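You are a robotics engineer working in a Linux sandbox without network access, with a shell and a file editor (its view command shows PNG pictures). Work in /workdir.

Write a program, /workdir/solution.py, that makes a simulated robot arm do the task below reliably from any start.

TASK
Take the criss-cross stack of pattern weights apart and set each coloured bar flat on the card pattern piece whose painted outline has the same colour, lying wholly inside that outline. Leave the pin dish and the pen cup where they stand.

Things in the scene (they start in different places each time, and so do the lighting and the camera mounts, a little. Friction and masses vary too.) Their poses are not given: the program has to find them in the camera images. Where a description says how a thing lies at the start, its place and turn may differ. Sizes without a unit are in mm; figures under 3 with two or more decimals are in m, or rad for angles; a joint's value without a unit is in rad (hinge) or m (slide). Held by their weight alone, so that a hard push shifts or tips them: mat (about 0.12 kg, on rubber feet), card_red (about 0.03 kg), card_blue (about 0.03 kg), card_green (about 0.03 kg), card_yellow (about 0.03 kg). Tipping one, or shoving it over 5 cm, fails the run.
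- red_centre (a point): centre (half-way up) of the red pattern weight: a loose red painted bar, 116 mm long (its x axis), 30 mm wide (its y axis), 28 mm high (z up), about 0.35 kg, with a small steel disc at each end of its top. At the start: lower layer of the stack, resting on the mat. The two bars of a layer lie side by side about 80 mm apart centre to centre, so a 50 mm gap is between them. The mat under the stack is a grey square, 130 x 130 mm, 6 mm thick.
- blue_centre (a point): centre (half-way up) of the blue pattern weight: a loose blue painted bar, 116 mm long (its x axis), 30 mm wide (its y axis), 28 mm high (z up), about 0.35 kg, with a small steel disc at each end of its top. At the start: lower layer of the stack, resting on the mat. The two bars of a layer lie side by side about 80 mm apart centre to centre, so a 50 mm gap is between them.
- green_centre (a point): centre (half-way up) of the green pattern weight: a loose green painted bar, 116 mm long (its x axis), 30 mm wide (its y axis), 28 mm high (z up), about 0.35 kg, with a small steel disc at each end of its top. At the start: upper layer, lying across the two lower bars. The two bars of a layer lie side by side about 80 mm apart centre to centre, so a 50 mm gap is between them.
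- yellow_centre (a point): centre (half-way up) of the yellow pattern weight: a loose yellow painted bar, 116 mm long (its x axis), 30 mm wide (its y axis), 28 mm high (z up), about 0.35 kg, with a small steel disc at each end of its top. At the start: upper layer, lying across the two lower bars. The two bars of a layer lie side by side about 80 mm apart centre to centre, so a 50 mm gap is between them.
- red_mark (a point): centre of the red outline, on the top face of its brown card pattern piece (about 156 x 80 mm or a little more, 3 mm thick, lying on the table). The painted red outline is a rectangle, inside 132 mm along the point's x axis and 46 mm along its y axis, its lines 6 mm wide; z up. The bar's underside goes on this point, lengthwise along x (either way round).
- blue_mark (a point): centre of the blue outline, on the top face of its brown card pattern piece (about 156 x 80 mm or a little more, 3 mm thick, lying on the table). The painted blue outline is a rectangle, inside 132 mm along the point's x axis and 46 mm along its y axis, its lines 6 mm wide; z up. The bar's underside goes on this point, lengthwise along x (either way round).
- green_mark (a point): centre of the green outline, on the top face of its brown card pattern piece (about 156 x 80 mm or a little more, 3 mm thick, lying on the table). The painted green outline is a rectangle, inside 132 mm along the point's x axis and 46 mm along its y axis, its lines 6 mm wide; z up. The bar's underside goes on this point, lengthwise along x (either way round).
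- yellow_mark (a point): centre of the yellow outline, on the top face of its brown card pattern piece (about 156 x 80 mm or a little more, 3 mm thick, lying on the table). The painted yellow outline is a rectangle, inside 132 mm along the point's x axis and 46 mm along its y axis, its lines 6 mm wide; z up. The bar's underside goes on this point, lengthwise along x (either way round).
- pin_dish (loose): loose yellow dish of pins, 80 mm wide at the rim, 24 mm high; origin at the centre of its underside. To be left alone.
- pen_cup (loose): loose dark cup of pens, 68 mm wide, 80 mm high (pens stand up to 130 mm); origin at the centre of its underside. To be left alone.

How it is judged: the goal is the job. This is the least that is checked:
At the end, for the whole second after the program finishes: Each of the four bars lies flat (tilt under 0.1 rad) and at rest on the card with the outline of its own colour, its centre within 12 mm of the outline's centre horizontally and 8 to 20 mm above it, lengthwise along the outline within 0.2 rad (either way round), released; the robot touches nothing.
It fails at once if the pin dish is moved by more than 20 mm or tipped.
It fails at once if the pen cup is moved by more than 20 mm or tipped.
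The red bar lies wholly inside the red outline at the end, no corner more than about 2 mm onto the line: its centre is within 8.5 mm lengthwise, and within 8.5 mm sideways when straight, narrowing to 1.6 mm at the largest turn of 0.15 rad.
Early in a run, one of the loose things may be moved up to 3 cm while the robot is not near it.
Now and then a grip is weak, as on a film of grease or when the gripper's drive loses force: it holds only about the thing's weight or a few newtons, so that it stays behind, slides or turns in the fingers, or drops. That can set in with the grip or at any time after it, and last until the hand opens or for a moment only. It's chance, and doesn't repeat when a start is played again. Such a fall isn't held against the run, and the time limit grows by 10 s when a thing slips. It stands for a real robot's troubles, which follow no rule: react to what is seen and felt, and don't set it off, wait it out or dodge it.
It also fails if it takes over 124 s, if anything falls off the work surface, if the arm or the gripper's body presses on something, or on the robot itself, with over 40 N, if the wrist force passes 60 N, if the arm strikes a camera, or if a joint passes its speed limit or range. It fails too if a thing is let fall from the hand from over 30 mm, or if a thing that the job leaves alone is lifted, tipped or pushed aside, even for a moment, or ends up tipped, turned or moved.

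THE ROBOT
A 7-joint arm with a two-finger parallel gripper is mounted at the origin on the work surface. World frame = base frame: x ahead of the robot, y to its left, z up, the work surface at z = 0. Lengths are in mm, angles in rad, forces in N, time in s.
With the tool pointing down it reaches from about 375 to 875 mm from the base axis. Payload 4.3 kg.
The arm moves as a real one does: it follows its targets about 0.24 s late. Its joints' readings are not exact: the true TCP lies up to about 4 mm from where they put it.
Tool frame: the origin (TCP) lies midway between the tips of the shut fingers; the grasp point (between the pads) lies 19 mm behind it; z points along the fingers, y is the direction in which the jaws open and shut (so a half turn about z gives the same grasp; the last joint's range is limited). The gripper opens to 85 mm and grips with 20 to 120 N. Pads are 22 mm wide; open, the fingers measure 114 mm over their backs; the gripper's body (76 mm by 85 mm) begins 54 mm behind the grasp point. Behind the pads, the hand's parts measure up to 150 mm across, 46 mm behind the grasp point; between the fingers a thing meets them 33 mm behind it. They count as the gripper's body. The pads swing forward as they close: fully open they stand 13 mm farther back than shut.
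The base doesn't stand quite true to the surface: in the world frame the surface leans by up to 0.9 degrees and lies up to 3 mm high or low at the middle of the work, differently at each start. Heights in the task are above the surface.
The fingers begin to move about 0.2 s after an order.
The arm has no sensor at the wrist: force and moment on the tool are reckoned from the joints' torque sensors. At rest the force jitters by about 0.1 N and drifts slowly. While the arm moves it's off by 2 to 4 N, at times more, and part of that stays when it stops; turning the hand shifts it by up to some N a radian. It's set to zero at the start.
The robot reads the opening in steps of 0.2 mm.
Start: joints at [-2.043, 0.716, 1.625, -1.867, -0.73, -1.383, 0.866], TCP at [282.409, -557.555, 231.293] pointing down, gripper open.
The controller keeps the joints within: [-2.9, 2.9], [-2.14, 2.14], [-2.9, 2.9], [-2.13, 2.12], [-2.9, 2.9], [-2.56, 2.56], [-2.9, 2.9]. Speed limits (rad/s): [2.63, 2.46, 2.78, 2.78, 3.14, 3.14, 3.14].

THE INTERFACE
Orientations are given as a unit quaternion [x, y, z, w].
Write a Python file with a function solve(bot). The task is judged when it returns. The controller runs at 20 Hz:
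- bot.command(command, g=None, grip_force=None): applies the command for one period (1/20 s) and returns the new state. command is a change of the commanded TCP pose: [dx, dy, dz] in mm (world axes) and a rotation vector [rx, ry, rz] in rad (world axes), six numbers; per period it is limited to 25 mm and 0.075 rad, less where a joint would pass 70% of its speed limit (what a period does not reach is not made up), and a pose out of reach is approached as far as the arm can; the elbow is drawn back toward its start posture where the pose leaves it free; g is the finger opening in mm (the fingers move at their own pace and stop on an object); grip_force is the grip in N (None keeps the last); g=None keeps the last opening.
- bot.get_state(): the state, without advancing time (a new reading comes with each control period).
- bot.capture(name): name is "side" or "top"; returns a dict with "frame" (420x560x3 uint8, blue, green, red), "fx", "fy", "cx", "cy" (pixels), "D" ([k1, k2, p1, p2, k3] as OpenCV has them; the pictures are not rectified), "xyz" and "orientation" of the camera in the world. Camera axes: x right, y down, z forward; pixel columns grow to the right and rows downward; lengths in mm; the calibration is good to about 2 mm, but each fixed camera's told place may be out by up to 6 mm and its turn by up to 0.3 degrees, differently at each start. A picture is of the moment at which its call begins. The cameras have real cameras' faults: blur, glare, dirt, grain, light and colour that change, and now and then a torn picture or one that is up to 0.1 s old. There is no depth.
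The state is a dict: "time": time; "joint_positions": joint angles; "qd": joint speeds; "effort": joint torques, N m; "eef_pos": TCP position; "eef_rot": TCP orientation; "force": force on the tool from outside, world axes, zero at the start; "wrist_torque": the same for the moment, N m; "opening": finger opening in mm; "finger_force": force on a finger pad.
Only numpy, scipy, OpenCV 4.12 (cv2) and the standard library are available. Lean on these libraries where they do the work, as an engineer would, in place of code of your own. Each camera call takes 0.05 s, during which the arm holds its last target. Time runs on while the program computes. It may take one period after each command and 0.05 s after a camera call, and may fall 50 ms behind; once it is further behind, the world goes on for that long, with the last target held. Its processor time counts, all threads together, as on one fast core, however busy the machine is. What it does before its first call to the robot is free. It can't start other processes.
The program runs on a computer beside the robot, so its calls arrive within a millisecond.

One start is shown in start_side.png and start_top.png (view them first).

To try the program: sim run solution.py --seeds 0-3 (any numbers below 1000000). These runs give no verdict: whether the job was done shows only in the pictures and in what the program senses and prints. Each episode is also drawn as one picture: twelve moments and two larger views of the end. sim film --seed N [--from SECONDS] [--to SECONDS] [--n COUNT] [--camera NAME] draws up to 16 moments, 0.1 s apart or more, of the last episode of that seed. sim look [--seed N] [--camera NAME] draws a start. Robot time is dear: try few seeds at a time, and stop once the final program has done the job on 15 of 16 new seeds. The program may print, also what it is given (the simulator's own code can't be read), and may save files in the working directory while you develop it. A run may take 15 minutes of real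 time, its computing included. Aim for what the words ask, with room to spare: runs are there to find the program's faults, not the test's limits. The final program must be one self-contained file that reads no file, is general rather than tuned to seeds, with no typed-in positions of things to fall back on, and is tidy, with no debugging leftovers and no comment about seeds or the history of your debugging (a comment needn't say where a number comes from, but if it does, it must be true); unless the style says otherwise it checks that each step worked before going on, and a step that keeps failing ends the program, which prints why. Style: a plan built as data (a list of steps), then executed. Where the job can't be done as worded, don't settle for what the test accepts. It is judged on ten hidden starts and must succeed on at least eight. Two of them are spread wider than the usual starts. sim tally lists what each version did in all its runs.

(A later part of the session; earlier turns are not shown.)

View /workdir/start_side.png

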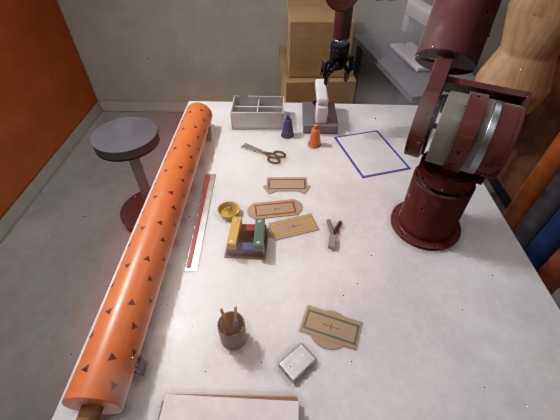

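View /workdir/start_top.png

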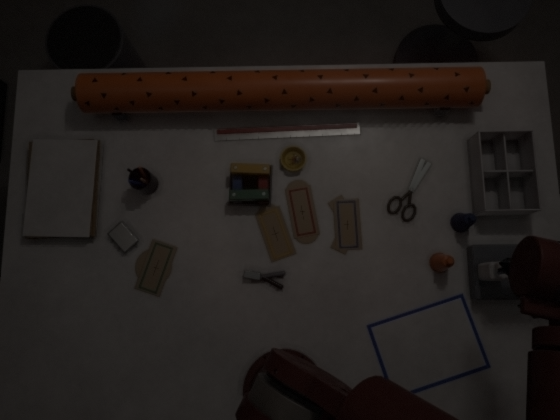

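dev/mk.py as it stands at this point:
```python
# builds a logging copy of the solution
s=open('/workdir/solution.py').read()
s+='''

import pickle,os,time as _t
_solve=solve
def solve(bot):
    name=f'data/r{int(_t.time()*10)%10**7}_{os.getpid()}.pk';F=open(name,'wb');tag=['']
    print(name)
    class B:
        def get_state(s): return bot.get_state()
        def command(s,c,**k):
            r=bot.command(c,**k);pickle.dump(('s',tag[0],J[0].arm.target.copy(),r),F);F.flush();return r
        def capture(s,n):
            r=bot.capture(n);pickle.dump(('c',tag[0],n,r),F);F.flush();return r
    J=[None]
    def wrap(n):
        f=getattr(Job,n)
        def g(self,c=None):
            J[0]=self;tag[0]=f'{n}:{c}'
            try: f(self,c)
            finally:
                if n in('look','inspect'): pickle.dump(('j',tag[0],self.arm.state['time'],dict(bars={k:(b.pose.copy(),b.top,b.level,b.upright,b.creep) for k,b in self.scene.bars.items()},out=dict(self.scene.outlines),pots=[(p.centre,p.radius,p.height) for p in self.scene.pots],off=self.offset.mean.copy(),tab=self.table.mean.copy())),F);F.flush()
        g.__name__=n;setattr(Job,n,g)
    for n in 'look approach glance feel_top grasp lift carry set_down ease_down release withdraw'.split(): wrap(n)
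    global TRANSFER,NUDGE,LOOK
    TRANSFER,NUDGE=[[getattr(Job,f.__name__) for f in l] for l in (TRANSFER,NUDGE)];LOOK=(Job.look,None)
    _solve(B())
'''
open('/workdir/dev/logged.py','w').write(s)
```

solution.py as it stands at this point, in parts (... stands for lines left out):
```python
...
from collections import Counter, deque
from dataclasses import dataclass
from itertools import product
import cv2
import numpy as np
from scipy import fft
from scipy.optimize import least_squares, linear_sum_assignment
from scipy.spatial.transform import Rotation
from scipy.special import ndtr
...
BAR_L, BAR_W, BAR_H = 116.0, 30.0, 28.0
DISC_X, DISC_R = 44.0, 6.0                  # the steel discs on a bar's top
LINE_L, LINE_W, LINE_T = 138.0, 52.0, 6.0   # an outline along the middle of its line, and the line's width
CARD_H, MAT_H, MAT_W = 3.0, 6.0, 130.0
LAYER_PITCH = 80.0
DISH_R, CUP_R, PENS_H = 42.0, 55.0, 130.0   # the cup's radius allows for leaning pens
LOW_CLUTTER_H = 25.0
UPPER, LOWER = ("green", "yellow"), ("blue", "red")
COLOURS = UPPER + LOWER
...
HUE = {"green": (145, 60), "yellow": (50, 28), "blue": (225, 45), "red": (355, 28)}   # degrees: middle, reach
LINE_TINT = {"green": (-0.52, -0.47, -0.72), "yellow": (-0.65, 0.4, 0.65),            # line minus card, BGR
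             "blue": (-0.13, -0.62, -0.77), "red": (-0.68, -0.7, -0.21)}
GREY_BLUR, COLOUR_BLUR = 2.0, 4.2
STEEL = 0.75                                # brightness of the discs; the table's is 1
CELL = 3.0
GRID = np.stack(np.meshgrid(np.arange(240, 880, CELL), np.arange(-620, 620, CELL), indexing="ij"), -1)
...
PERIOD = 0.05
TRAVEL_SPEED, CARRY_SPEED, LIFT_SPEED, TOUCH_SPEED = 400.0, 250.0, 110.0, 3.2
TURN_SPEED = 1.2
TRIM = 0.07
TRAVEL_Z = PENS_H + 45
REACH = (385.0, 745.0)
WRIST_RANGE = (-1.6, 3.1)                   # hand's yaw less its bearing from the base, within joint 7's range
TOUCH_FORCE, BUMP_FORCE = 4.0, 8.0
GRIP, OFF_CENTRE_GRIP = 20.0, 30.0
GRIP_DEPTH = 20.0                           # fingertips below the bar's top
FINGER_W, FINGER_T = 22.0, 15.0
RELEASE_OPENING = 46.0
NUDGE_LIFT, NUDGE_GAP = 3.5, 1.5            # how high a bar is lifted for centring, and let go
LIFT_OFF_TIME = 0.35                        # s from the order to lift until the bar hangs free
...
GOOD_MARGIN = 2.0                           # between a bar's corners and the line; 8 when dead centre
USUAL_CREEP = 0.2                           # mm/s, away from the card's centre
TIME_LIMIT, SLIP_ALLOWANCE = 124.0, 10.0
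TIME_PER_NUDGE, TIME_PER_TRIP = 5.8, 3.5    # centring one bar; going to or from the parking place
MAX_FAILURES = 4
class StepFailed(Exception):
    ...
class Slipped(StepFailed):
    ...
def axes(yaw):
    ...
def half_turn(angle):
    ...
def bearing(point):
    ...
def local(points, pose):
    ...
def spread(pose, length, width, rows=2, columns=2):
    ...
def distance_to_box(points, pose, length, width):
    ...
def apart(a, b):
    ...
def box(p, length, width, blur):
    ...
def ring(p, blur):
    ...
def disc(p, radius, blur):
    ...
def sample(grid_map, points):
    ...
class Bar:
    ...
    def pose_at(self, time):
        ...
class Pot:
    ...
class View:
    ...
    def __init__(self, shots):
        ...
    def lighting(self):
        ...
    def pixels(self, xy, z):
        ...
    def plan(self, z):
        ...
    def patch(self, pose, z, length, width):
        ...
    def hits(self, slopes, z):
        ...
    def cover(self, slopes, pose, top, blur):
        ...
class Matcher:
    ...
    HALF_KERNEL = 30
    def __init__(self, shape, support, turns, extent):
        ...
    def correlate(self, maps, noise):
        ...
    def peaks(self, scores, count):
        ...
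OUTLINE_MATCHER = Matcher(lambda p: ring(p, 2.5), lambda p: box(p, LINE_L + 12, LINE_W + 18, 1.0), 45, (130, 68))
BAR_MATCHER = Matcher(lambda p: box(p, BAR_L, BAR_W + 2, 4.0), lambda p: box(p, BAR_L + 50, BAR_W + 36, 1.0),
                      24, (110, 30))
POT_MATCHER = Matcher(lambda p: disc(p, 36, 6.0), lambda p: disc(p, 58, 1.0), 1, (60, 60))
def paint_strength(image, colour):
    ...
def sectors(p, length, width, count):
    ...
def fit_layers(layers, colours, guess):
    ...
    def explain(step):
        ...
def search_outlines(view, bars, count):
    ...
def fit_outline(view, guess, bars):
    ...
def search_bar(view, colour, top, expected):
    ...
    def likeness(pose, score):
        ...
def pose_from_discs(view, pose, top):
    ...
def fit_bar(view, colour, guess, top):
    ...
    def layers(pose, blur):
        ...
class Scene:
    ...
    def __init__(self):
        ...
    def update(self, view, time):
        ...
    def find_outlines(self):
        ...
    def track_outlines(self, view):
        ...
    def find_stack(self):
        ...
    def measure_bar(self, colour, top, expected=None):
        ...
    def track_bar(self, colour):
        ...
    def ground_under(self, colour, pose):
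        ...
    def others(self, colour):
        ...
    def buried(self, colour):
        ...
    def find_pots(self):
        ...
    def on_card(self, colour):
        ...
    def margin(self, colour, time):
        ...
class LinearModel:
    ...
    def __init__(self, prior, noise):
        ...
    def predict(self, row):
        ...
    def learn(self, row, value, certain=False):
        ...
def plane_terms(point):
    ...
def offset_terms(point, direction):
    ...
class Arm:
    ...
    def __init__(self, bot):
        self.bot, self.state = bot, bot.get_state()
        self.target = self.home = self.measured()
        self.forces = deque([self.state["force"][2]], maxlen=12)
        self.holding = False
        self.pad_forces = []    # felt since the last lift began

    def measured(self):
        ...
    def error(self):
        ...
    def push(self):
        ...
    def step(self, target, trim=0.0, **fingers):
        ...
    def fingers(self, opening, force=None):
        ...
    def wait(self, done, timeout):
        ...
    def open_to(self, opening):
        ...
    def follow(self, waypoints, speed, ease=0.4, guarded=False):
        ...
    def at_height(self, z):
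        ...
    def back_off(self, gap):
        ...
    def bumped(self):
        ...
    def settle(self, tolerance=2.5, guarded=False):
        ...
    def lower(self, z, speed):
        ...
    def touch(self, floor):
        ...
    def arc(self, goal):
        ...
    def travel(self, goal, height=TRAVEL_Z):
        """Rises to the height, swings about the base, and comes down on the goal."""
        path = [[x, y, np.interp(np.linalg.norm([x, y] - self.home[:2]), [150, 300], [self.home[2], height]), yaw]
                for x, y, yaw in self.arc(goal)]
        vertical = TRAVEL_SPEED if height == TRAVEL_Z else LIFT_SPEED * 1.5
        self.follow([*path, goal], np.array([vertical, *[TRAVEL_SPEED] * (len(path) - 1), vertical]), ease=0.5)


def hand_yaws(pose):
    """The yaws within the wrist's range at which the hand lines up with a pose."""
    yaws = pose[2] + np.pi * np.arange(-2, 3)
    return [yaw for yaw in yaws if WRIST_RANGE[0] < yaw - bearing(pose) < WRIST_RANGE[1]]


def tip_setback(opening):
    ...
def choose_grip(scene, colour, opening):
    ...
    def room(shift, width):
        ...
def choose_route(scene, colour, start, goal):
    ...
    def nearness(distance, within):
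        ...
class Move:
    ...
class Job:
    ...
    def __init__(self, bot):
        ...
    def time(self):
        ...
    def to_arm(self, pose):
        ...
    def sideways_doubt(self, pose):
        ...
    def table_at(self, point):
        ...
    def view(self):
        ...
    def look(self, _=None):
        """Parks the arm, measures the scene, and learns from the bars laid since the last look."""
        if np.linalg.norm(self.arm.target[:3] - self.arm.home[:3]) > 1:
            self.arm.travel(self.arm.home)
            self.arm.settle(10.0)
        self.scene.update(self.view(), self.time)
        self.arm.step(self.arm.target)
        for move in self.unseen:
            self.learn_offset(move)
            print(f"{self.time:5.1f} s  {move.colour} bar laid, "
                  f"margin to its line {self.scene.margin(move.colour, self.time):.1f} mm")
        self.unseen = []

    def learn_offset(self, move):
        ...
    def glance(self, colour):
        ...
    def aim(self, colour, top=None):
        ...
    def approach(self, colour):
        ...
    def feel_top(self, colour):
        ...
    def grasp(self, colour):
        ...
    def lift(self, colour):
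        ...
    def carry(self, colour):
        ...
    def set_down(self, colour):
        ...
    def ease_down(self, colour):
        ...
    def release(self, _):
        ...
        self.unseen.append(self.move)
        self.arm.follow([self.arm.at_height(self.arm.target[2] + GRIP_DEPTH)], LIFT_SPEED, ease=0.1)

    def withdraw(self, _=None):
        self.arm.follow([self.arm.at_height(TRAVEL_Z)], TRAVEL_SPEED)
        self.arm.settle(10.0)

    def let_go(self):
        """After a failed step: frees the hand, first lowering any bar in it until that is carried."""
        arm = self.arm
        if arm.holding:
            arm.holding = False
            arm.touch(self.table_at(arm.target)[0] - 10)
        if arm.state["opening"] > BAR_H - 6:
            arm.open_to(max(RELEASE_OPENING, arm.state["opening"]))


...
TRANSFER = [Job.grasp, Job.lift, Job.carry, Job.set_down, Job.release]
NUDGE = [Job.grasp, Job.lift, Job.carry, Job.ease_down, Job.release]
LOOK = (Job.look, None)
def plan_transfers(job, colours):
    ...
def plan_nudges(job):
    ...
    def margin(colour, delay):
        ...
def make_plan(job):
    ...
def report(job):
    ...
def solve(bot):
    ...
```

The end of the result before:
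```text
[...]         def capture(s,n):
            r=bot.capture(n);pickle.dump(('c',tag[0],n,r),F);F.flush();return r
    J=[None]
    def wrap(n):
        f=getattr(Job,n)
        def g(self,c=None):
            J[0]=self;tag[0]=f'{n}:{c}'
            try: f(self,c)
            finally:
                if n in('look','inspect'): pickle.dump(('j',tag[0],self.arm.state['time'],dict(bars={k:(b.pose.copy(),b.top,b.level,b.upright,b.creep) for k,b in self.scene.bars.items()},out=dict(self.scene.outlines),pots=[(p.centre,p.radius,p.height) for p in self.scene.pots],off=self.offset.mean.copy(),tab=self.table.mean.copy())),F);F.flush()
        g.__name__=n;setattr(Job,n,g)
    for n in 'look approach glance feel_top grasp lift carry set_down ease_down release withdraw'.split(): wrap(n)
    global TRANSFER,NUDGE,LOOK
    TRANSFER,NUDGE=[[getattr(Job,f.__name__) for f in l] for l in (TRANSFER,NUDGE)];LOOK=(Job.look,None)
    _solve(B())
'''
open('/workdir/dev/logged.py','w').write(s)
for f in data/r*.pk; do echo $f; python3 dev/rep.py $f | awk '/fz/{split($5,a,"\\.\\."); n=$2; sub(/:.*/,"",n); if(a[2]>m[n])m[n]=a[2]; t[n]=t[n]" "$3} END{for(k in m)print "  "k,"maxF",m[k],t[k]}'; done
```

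```bash
cd /workdir; sed -n 745,780p solution.py; echo ......; sed -n 996,1070p solution.py; sim tally
```

```text
    colour: str
    source: np.ndarray      # the bar's pose as the camera has it
    pick: np.ndarray        # the hand's pose at either end
    place: np.ndarray
    opening: float
    grip: float
    nudge: bool             # only a short shift on its card
    top: float = None       # height of the bar's top at the start, as the arm measures it
    hang: float = None      # from the TCP down to the held bar's underside
    route: list = None      # the hand's targets while it carries
    released: float = None  # the time of the release


class Job:
    """The steps of the work, and what they have found out so far."""

    def __init__(self, bot):
        self.bot, self.arm, self.scene = bot, Arm(bot), Scene()
        self.table = LinearModel([2.5, 0.007, 0.007], 0.9)          # its height, as the arm measures it
        self.offset = LinearModel([5.0, 0.008, 0.008] * 2, 1.3)     # arm's coordinates less the camera's
        self.felt = False       # whether the table's height has been measured by touch
        self.move = None
        self.unseen = []        # finished moves whose result has not been looked at
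        self.deadline = TIME_LIMIT

    @property
    def time(self):
        return self.arm.state["time"]

    def to_arm(self, pose):
        return pose + [*(self.offset.predict(offset_terms(pose, axis))[0] for axis in np.eye(2)), 0]

    def sideways_doubt(self, pose):
        """How far off the arm may be from the centre line of a bar that the camera sees at this pose."""
        return 3 * self.offset.predict(offset_terms(pose, axes(pose[2])[1]))[1]

......


def report(job):
    for colour in COLOURS:
        if any(move.colour == colour for move in job.unseen):
            print(f"{colour}: centred once more, with no time left to look at it")
        else:
            margin = job.scene.margin(colour, job.time)
            print(f"{colour}: {abs(margin):.1f} mm {'inside' if margin > 0 else 'OVER'} its line"
                  + ("" if job.scene.bars[colour].upright else ", but NOT top side up"))


def solve(bot):
    job, failures = Job(bot), Counter()
    plan = [LOOK]
    while plan:
        step, colour = plan.pop(0)
        try:
            step(job, colour)
        except StepFailed as reason:
            print(f"{job.time:5.1f} s  {step.__name__} ({colour or 'scene'}) failed: {reason}")
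            job.deadline += SLIP_ALLOWANCE * isinstance(reason, Slipped)
            failures[step, colour] += 1
            job.let_go()
            if failures[step, colour] >= MAX_FAILURES:
                print(f"Giving up: {step.__name__} has failed {MAX_FAILURES} times.")
                return
            plan = [LOOK]
        else:
            if step is Job.look:
                plan = make_plan(job)
    print(f"Finished after {job.time:.1f} s.")
    report(job)
version 1, dev/grab.py: 8 runs, on seeds 0-7; peak wrist force 0 N, highest fall 0 mm, largest shift of a thing to be left alone 0 mm
version 2, dev/probe.py: 1 runs, on seeds 1; peak wrist force 63 N, highest fall 0 mm, largest shift of a thing to be left alone 0 mm
version 3, dev/probe.py: 1 runs, on seeds 1; peak wrist force 86 N, highest fall 0 mm, largest shift of a thing to be left alone 0 mm
version 4, dev/logged.py: 2 runs, on seeds 1-2; peak wrist force 40 N, highest fall 0 mm, largest shift of a thing to be left alone 0 mm
version 5, dev/creep.py: 2 runs, on seeds 1-2; peak wrist force 35 N, highest fall 0 mm, largest shift of a thing to be left alone 0 mm
version 6, dev/creep.py: 1 runs, on seeds 3; peak wrist force 54 N, highest fall 0 mm, largest shift of a thing to be left alone 0 mm
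version 7, dev/logged.py: 3 runs, on seeds 4-6; peak wrist force 59 N, highest fall 0 mm, largest shift of a thing to be left alone 0 mm
version 8, dev/logged.py: 4 runs, on seeds 5-8; peak wrist force 25 N, highest fall 1 mm, largest shift of a thing to be left alone 0 mm
The program as it stands hasn't run.
```

```bash
cd /workdir; cp solution.py dev/v8.py; python3 - <<'E'
s=open('solution.py').read()
def rep(a,b):
    global s
    assert s.count(a)==1,a
    s=s.replace(a,b)
rep('''            for colour in COLOURS:
                if not self.buried(colour):
                    self.track_bar(colour)
''','''            for colour in sorted(COLOURS, key=lambda c: self.bars[c].level):
                if not (self.bars[colour].level and self.buried(colour)):
                    self.track_bar(colour)
''')
rep('''        self.target = self.home = self.measured()
''','''        self.target = self.home = self.measured()
        self.home_swing = self.state["joint_positions"][0]
''')
rep('''        self.follow([*path, goal], np.array([vertical, *[TRAVEL_SPEED] * (len(path) - 1), vertical]), ease=0.5)
''','''        self.follow([*path, goal], np.array([vertical, *[TRAVEL_SPEED] * (len(path) - 1), vertical]), ease=0.5)

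    def park(self, poses):
        """Clears the camera's view. The elbow comes back late, so it is waited for if it could hide a pose."""
        if np.linalg.norm(self.target[:3] - self.home[:3]) > 1:
            self.travel(self.home)
            self.settle(10.0)
        if any(axes(bearing(self.home))[1] @ pose[:2] < ELBOW_SHADE for pose in poses):
            self.wait(lambda: abs(self.state["joint_positions"][0] - self.home_swing) < 0.55, 1.5)
''')
rep('''        if np.linalg.norm(self.arm.target[:3] - self.arm.home[:3]) > 1:
            self.arm.travel(self.arm.home)
            self.arm.settle(10.0)
        self.scene.update''','''        self.arm.park([*self.scene.outlines.values(), *[bar.pose for bar in self.scene.bars.values()]])
        self.scene.update''')
rep('''TOUCH_FORCE, BUMP''','''ELBOW_SHADE = 200.0                         # how far beside the parked arm its elbow can hide a thing
TOUCH_FORCE, BUMP''')
rep("def let_go(self):","def let_go(self, _=None):")
rep('''            job.let_go()
            if failures[step, colour] >= MAX_FAILURES:
                print(f"Giving up: {step.__name__} has failed {MAX_FAILURES} times.")
                return
            plan = [LOOK]
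''','''            if failures[step, colour] >= MAX_FAILURES:
                print(f"Giving up: {step.__name__} has failed {MAX_FAILURES} times.")
                return
            plan = [(Job.let_go, colour), LOOK]
''')
open('solution.py','w').write(s)
m=open('dev/mk.py').read()
m=m.replace("release withdraw'","release withdraw let_go'")
open('dev/mk.py','w').write(m)
E
python3 dev/mk.py; cat dev/rep.py | head -40
```

```text
import pickle,sys,numpy as np,itertools
np.set_printoptions(precision=1,suppress=True,linewidth=220)
def load(f):
    F=open(f,'rb');L=[]
    try:
        while 1:L.append(pickle.load(F))
    except Exception:pass
    return L
if __name__=='__main__':
  L=load(sys.argv[1])
  if len(sys.argv)>2:
    a,b=map(float,sys.argv[2:4])
    for k,t,c,s in L:
        if k=='s' and a<=s['time']<=b: print(f"{s['time']:.2f} {t:14} z{c[2]:.1f}",s['eef_pos']-c[:3],s['force'],s['wrist_torque']*10,round(s['opening'],1),round(s['finger_force'],1))
  else:
    for (k,t),g in itertools.groupby(L,lambda r:r[:2]):
        g=list(g)
        if k=='s':
            S=[r[3] for r in g];fz=[s['force'][2] for s in S];ff=[s['finger_force'] for s in S]
            print(f"{S[0]['time']:6.1f} {t:16} {S[-1]['time']-S[0]['time']:.1f}s fz {min(fz):.0f}..{max(fz):.0f} ff {min(ff):.0f}..{max(ff):.0f} op {S[-1]['opening']:.1f}",S[-1]['eef_pos'],S[-1]['eef_pos']-g[-1][2][:3],S[-1]['joint_positions'])
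        if k=='j':
            d=g[-1][3]
            if t[:4]=='look':
                print('      bars',*[f"{c[0]}{b[0]*[1,1,57.3]}{b[1]:.0f}{'' if b[2] else '?'}{'' if b[3] else 'ROLLED'}" for c,b in d['bars'].items()]);print('      outl',*[f"{c[0]}{b*[1,1,57.3]}" for c,b in d['out'].items()],*[(int(p[0][0]),int(p[0][1])) for p in d['pots'] if p[0][0]<780 and -400<p[0][1]<540])
                print('      off',d['off']*([1,1e3,1e3]*2),'tab',d['tab']*[1,1e3,1e3])
```

```bash
cd /workdir; python3 - <<'E'
s=open('dev/logged.py').read()
s=s.replace("\nimport pickle,os",'''
_carry=Job.carry;DROPS={'green':12,'blue':20}
def carry(self,colour):
    if colour in DROPS and not self.move.nudge:
        n=DROPS.pop(colour);a=self.arm;m=self.move
        self.scene.bars[colour].level=False
        a.follow(m.route[:n],CARRY_SPEED,0.5);a.settle(4)
        a.lower(self.table_at(a.target)[0]+m.hang+22,55.)
        a.open_to(60);a.wait(lambda:False,.4);a.follow([a.at_height(a.target[2]+40)],100.);a.fingers(0);a.wait(lambda:False,.5)
        raise Slipped('emulated drop')
    _carry(self,colour)
Job.carry=carry
import pickle,os''')
open('dev/drop.py','w').write(s)
E
mv data/r*.pk data/old; sim run dev/drop.py --seeds 9; python3 dev/rep.py data/r*.pk | cut -c1-200
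```

```text
seed 9: ran (119.97 s, 3.77 s of it while the program computed)
  peaks (forces smoothed over 0.04 s; joint_speed as a share of its limit): {'wrist_N': 28.14, 'joint_speed': 0.56}
  printed:
    data/r2224168_31589.pk
     19.0 s  carry (green) failed: emulated drop
     43.1 s  green bar laid, margin to its line 6.2 mm
     58.8 s  yellow bar laid, margin to its line 1.9 mm
     68.2 s  carry (blue) failed: emulated drop
     99.6 s  blue bar laid, margin to its line 5.5 mm
     99.6 s  red bar laid, margin to its line 6.8 mm
    118.7 s  blue bar laid, margin to its line 5.7 mm
    118.7 s  yellow bar laid, margin to its line 6.8 mm
    118.7 s  green bar laid, margin to its line 6.9 mm
    Finished after 118.7 s.
    green: 6.9 mm inside its line
    yellow: 6.8 mm inside its line
    blue: 5.7 mm inside its line
    red: 5.3 mm inside its line
seed 9 drawn, picture: /workdir/pics/film_23_9.png
1 run
   0.8 look:None        0.0s fz -0..-0 ff 0..0 op 85.3 [ 282.2 -557.5  231.2] [-0.1 -0.1  0.3] [-2.   0.7  1.6 -1.9 -0.7 -1.4  0.9]
      bars g[553.   56.1 -62.5]62 y[482.5  18.7 -61.3]62 b[498.9  72.7  28.1]34 r[536.6   2.1  28.1]34
      outl g[ 622.5 -159.4   13. ] y[649.2 229.5  10.8] b[400.3 209.3 -20.2] r[ 437.7 -219.5   19.3] (678, 34) (618, 424)
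      off [0. 0. 0. 0. 0. 0.] tab [0. 0. 0.]
   0.8 approach:green   2.7s fz -4..0 ff 0..0 op 0.0 [553.3  59.7  88.8] [0.3 3.5 6.7] [-0.6  0.6  1.  -2.1 -0.7 -0.8  2. ]
   3.6 feel_top:green   6.0s fz -4..15 ff 0..8 op 58.0 [551.8  55.9  63.4] [-1.1 -0.3 -0.3] [-0.5  0.6  0.9 -2.1 -0.8 -0.8  2. ]
  10.0 grasp:green      3.5s fz -2..4 ff 0..22 op 29.6 [552.6  56.2  38.2] [-0.4  0.1 -0.9] [-0.5  0.7  0.9 -2.1 -0.8 -0.7  2. ]
  13.5 lift:green       0.7s fz -6..-4 ff 21..21 op 29.6 [554.6  55.8  84.7] [ 1.7 -0.4 -5.9] [-0.5  0.6  0.9 -2.1 -0.7 -0.8  2. ]
  14.2 carry:green      4.8s fz -6..3 ff 0..21 op 9.2 [593.6 -38.9  66.2] [-0.8  0.5 -0.5] [-0.7  0.7  1.1 -2.  -0.8 -0.9  1.3]
  19.1 look:None        2.4s fz -5..0 ff 0..0 op 0.0 [ 290.  -552.1  234.2] [7.7 5.3 3.3] [-1.8  0.5  1.2 -1.8 -0.5 -1.2  0.7]
  22.5 look:None        0.0s fz -2..-2 ff 0..0 op 0.0 [ 282.3 -557.6  231.4] [ 0.  -0.2  0.5] [-1.9  0.5  1.3 -1.8 -0.6 -1.2  0.7]
      bars g[598.9 -47.4 -23.9]34? y[482.6  18.6 -61.2]62 b[498.9  72.7  28.1]34 r[536.6   2.1  28.1]34
      outl g[ 622.5 -159.4   13. ] y[649.2 229.5  10.8] b[387.2 229.  -20.1] r[ 437.7 -219.5   19.3] (678, 34) (618, 424)
      off [0. 0. 0. 0. 0. 0.] tab [-2.9  0.2 -1.3]
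  22.6 approach:green   2.5s fz -4..2 ff 0..0 op 0.0 [596.9 -45.7  55. ] [-1.9  1.7  7.6] [-0.9  0.9  1.3 -2.1 -1.  -1.1  1.3]
  25.1 feel_top:green   5.4s fz -3..6 ff 0..3 op 58.0 [599.6 -47.   32.7] [0.  0.5 0. ] [-0.9  0.9  1.2 -2.1 -1.  -1.   1.4]
  30.6 grasp:green      3.4s fz -3..2 ff 0..23 op 29.6 [598.6 -47.2   6.9] [-1.   0.3 -1.3] [-0.8  0.9  1.2 -2.1 -1.1 -1.   1.4]
  34.1 lift:green       1.0s fz -7..-3 ff 23..23 op 29.6 [600.3 -47.6  84.6] [ 0.7 -0.1 -5.7] [-0.9  0.8  1.3 -2.1 -0.9 -1.1  1.3]
  35.1 carry:green      1.1s fz -6..-2 ff 23..23 op 29.6 [ 619.4 -156.6   90.7] [-2.1  3.1  0.2] [-1.1  0.9  1.4 -1.9 -1.  -1.2  0.5]
  36.3 set_down:green   3.5s fz -6..1 ff 23..24 op 29.6 [ 621.7 -159.7    9.3] [ 0.2  0.  -2.6] [-1.   1.   1.3 -2.  -1.1 -1.2  0.5]
  39.9 release:green    0.5s fz -2..1 ff 0..23 op 45.9 [ 621.9 -156.6   15.6] [  0.3   3.1 -16.3] [-1.   1.   1.3 -2.  -1.1 -1.2  0.5]
  40.5 look:None        2.2s fz -6..1 ff 0..0 op 45.9 [ 289.2 -550.4  231.5] [7.  7.  0.6] [-1.9  0.6  1.4 -1.8 -0.6 -1.3  0.7]
  43.1 look:None        0.0s fz -2..-2 ff 0..0 op 45.9 [ 284.3 -555.6  231.1] [2.  1.8 0.2] [-2.   0.6  1.4 -1.8 -0.6 -1.3  0.8]
      bars g[ 623.6 -158.8   14.4]31 y[482.4  18.8 -61.4]62 b[498.9  72.7  28.1]34 r[536.6   2.1  28.1]34
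      outl g[ 622.5 -159.4   13. ] y[649.2 229.5  10.8] b[387.2 229.  -20.1] r[ 437.7 -219.5   19.3] (678, 34) (618, 424)
      off [-0.9 -0.4  1.7 -0.8  0.  -0.3] tab [-2.3  1.8 -6.2]
  43.2 approach:yellow  2.5s fz -4..1 ff 0..0 op 64.1 [480.6  20.2  80.1] [-1.   2.2  4.8] [-0.1  0.5  0.4 -2.1 -0.3 -0.6  1.5]
  45.7 grasp:yellow     1.4s fz -3..10 ff 0..22 op 29.8 [481.3  18.2  39.3] [-0.3  0.2 -0.6] [-0.1  0.6  0.3 -2.1 -0.3 -0.5  1.5]
  47.1 lift:yellow      0.5s fz -5..-0 ff 20..21 op 29.8 [479.9  18.7  59.9] [-1.7  0.7 -3.4] [-0.1  0.5  0.3 -2.1 -0.3 -0.5  1.5]
  47.7 carry:yellow     2.3s fz -6..-3 ff 20..20 op 29.8 [647.  230.9  63.4] [-1.4  2.4  1.1] [-0.1  0.8  0.7 -1.6 -0.6 -0.9  0.7]
  50.0 set_down:yellow  4.3s fz -6..7 ff 20..21 op 29.8 [648.6 228.6   4.5] [ 0.2  0.  -2.6] [-0.3  1.   1.2 -1.8 -1.1 -1.1  1. ]
  54.4 release:yellow   0.5s fz -4..3 ff 0..20 op 45.9 [648.6 228.1  10.5] [  0.2  -0.4 -16.5] [-0.4  1.   1.2 -1.8 -1.1 -1.2  1. ]
  54.9 look:None        3.3s fz -4..1 ff 0..0 op 45.9 [ 288.3 -554.4  233.4] [6.1 3.  2.5] [-1.9  0.6  1.4 -1.8 -0.6 -1.3  0.7]
  58.8 look:None        0.0s fz -3..-3 ff 0..0 op 45.9 [ 282.7 -557.   231.1] [0.5 0.4 0.2] [-2.   0.6  1.4 -1.8 -0.6 -1.3  0.8]
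      bars g[ 624.8 -158.9   13.5]31 y[654.9 229.9  12.5]31 b[501.1  77.6  22.8]34 r[535.4   3.5  28.3]34
      outl g[ 622.5 -159.4   13. ] y[649.2 229.5  10.8] b[387.2 229.  -20.1] r[ 437.7 -219.5   19.3] (678, 34) (618, 424)
      off [-5.5 -3.  -4.1 -1.8  2.4  0.1] tab [ -2.8  -2.5 -11.5]
  58.9 approach:blue    2.8s fz -4..-0 ff 0..0 op 52.6 [490.7  79.8  49. ] [-4.8  4.2  2.7] [-0.1  0.6  0.4 -2.1 -0.4 -0.5  0.3]
  61.7 grasp:blue       1.3s fz -3..11 ff 0..22 op 29.6 [495.2  75.7  10.4] [-0.3  0.1 -0.7] [-0.   0.7  0.3 -2.1 -0.5 -0.4  0.3]
  63.1 lift:blue        0.7s fz -7..-1 ff 20..21 op 29.6 [497.6  75.5  56.7] [ 2.1 -0.1 -5.6] [-0.1  0.6  0.4 -2.1 -0.4 -0.5  0.3]
  63.8 carry:blue       4.3s fz -8..-0 ff 0..20 op 9.2 [404.1 195.1  64.7] [-0.7 -0.3 -0.5] [ 0.5  0.5  0.  -2.1 -0.  -0.5  0.8]
  68.2 look:None        3.0s fz -4..0 ff 0..0 op 0.0 [ 288.9 -555.8  236.4] [6.6 1.6 5.5] [-1.4  0.5  0.6 -1.6 -0.3 -1.1  0.3]
  71.9 look:None        0.0s fz -3..-3 ff 0..0 op 0.0 [ 283.2 -557.2  231.7] [1.  0.2 0.8] [-1.5  0.5  0.7 -1.7 -0.3 -1.1  0.4]
      bars g[ 626.  -159.    14.2]31 y[656.2 230.3  12.5]31 b[417.6 197.2 -10.5]31? r[535.4   3.5  28.4]34
      outl g[ 622.5 -159.4   13. ] y[649.2 229.5  10.8] b[387.2 229.  -20.1] r[ 437.7 -219.5   19.3] (678, 34) (618, 424)
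      off [-5.5 -3.  -4.1 -1.8  2.4  0.1] tab [ -2.8  -2.5 -11.5]
  72.0 approach:blue    3.1s fz -4..0 ff 0..0 op 0.0 [407.3 193.1  49.4] [-4.4 -1.9  6. ] [ 0.5  0.6  0.1 -2.1 -0.1 -0.5  0.9]
  75.1 feel_top:blue    4.0s fz -4..20 ff 0..11 op 50.6 [412.  194.8  33.6] [0.4 0.  0.4] [ 0.5  0.6  0.1 -2.1 -0.1 -0.4  0.8]
  79.1 grasp:blue       3.3s fz -6..1 ff 0..23 op 29.6 [411.3 194.7   8. ] [-0.3 -0.1 -0.7] [ 0.5  0.7  0.1 -2.1 -0.1 -0.4  0.8]
  82.5 lift:blue        0.6s fz -8..-5 ff 23..23 op 29.6 [409.4 194.   47.2] [-2.2 -0.8 -5. ] [ 0.5  0.6  0.1 -2.1 -0.1 -0.4  0.8]
  83.2 carry:blue       0.8s fz -7..-5 ff 23..23 op 29.6 [381.7 225.   52.8] [ 0.8 -1.9  0.9] [ 0.6  0.6  0.  -2.1 -0.  -0.5  1. ]
  84.0 set_down:blue    2.6s fz -7..28 ff 23..27 op 29.6 [380.5 226.5   8. ] [-0.4 -0.4 -2.6] [ 0.7  0.7 -0.  -2.1  0.  -0.4  1. ]
  86.7 release:blue     0.5s fz -3..28 ff 0..27 op 45.9 [379.1 225.6  13.9] [ -1.9  -1.3 -16.6] [ 0.7  0.7 -0.  -2.1  0.  -0.4  1. ]
  87.3 approach:red     1.8s fz -4..0 ff 0..0 op 52.6 [529.1   2.9  53.9] [-0.9  1.3  7. ] [-0.1  0.6  0.2 -2.  -0.3 -0.6 -0.1]
  89.1 grasp:red        1.3s fz -2..13 ff 0..23 op 29.6 [530.2   2.   11.7] [ 0.3  0.4 -0.6] [-0.1  0.7  0.2 -2.  -0.3 -0.5 -0.1]
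  90.4 lift:red         0.7s fz -6..3 ff 20..21 op 29.6 [528.6   1.3  55.6] [-1.4 -0.4 -5.1] [-0.1  0.6  0.3 -2.  -0.3 -0.6 -0.2]
  91.2 carry:red        1.7s fz -6..-4 ff 20..20 op 29.6 [ 435.8 -218.8   64. ] [1.9 2.7 0.3] [-0.5  0.6  0.2 -2.1 -0.2 -0.5 -0.5]
  92.9 set_down:red     3.3s fz -6..29 ff 20..24 op 29.6 [ 433.5 -221.3   10.7] [-0.4  0.1 -2.5] [-0.5  0.7  0.2 -2.1 -0.2 -0.4 -0.5]
  96.3 release:red      0.5s fz -3..27 ff 0..24 op 45.9 [ 432.3 -221.5   16.8] [ -1.6  -0.  -16.4] [-0.5  0.7  0.2 -2.1 -0.2 -0.4 -0.5]
  96.8 look:None        2.1s fz -4..1 ff 0..0 op 45.9 [ 288.4 -553.2  234.3] [6.2 4.2 3.4] [-1.3  0.5  0.4 -1.6 -0.2 -1.1  0.3]
  99.6 look:None        0.0s fz -0..-0 ff 0..0 op 45.9 [ 284.  -557.7  231.9] [ 1.7 -0.3  0.9] [-1.4  0.5  0.5 -1.6 -0.3 -1.1  0.3]
      bars g[ 628.1 -158.4   13.6]31 y[658.5 230.5  12.4]31 b[389.7 229.4 -19.9]31 r[ 438.7 -219.2   19.7]31
      outl g[ 622.5 -159.4   13. ] y[649.2 229.5  10.8] b[387.2 229.  -20.1] r[ 437.7 -219.5   19.3] (678, 34) (618, 424)
      off [-6.7  0.7 -2.1 -2.1  5.  -0.5] tab [-2.6 -6.8 -9. ]
  99.6 approach:blue    3.2s fz -3..1 ff 0..0 op 52.0 [381.  224.7  48.5] [-2.2 -1.4  5.4] [ 0.6  0.6  0.  -2.1 -0.1 -0.5  1. ]
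 102.9 grasp:blue       1.3s fz -3..10 ff 0..23 op 29.6 [383.  225.2   7.2] [-0.2 -0.9 -0.9] [ 0.6  0.7  0.  -2.1 -0.  -0.3  1. ]
 104.3 lift:blue        0.2s fz -6..-5 ff 21..21 op 29.6 [384.2 226.    8.4] [ 1.  -0.  -3.2] [ 0.6  0.7  0.  -2.1 -0.  -0.3  1. ]
 104.5 carry:blue       0.2s fz -6..-5 ff 21..21 op 29.6 [383.8 226.4  11.4] [ 3.8  0.5 -0.2] [ 0.6  0.7  0.  -2.1 -0.  -0.4  1. ]
 104.7 ease_down:blue   0.4s fz -7..-5 ff 21..21 op 29.6 [380.9 226.2  12. ] [0.9 0.3 2.5] [ 0.6  0.7 -0.  -2.1  0.  -0.4  1. ]
 105.2 release:blue     0.5s fz -5..-1 ff 0..21 op 45.9 [380.3 225.1  12.4] [  0.3  -0.8 -17.2] [ 0.6  0.7 -0.  -2.1  0.  -0.4  1. ]
 105.7 approach:yellow  1.9s fz -4..0 ff 0..0 op 52.0 [656.1 230.9  47.6] [3.8 1.9 6.4] [ 0.1  0.8  0.6 -1.6 -0.5 -0.9  0.6]
 107.7 grasp:yellow     1.3s fz -3..0 ff 0..22 op 29.6 [653.6 229.1   7.3] [1.2 0.1 1. ] [-0.1  0.9  0.8 -1.7 -0.8 -0.9  0.8]
 109.0 lift:yellow      0.3s fz -5..13 ff 21..23 op 29.6 [652.3 228.6   8.6] [ 0.  -0.4 -2.1] [-0.2  0.9  0.9 -1.7 -0.9 -1.   0.9]
 109.4 carry:yellow     0.3s fz -5..-4 ff 21..21 op 29.6 [647.1 228.3  10. ] [ 3.7  0.4 -0.8] [-0.2  0.9  1.  -1.7 -0.9 -1.   0.9]
 109.7 ease_down:yellow 0.5s fz -5..-2 ff 21..21 op 29.6 [644.  227.6   9.4] [ 0.6 -0.3  0.6] [-0.2  0.9  1.  -1.8 -0.9 -1.   1. ]
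 110.2 release:yellow   0.5s fz -3..-1 ff 0..21 op 45.9 [643.2 227.4  12.6] [ -0.2  -0.5 -16.1] [-0.3  1.   1.1 -1.8 -1.  -1.   1. ]
 110.8 approach:green   2.0s fz -4..0 ff 0..0 op 52.0 [ 623.6 -156.5   49.1] [0.5 3.3 4.4] [-1.   0.9  1.2 -1.9 -1.  -1.1  0.4]
 112.8 grasp:green      1.3s fz -6..-0 ff 0..21 op 29.6 [ 623.8 -159.3    9.4] [ 0.7  0.5 -0.5] [-1.   1.   1.2 -1.9 -1.1 -1.1  0.5]
 114.2 lift:green       0.2s fz -6..-4 ff 21..21 op 29.6 [ 624.6 -158.4   11.2] [ 1.5  1.4 -2.2] [-1.   1.   1.2 -1.9 -1.1 -1.1  0.5]
 114.4 carry:green      0.2s fz -5..-4 ff 21..21 op 29.6 [ 620.7 -160.6   11.9] [ 3.7  0.3 -1.5] [-1.   1.   1.2 -1.9 -1.1 -1.1  0.5]
 114.7 ease_down:green  0.3s fz -5..-3 ff 21..21 op 29.6 [ 617.5 -161.7   13.3] [ 0.5 -0.7  1.9] [-1.   1.   1.2 -2.  -1.1 -1.1  0.5]
 115.1 release:green    0.5s fz -4..0 ff 0..21 op 45.9 [ 619.1 -160.    15. ] [  2.1   1.  -16.4] [-1.   1.   1.2 -2.  -1.1 -1.1  0.5]
 115.7 look:None        2.2s fz -5..-0 ff 0..0 op 45.9 [ 288.8 -551.5  231.4] [6.6 5.9 0.5] [-1.9  0.6  1.3 -1.8 -0.6 -1.2  0.7]
 118.7 look:None        0.0s fz -2..-2 ff 0..0 op 45.9 [ 283.1 -557.4  231.2] [0.8 0.  0.3] [-1.9  0.6  1.3 -1.8 -0.6 -1.2  0.7]
      bars g[ 623.6 -160.2   12.9]31 y[650.2 228.5  10.9]31 b[385.1 229.7 -20.3]31 r[ 440.  -218.7   19.8]31
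      outl g[ 622.5 -159.4   13. ] y[649.2 229.5  10.8] b[387.2 229.  -20.1] r[ 437.7 -219.5   19.3] (678, 34) (618, 424)
      off [-7.1  1.4 -2.3 -2.   6.7 -0.4] tab [-2.6 -6.8 -9. ]
```

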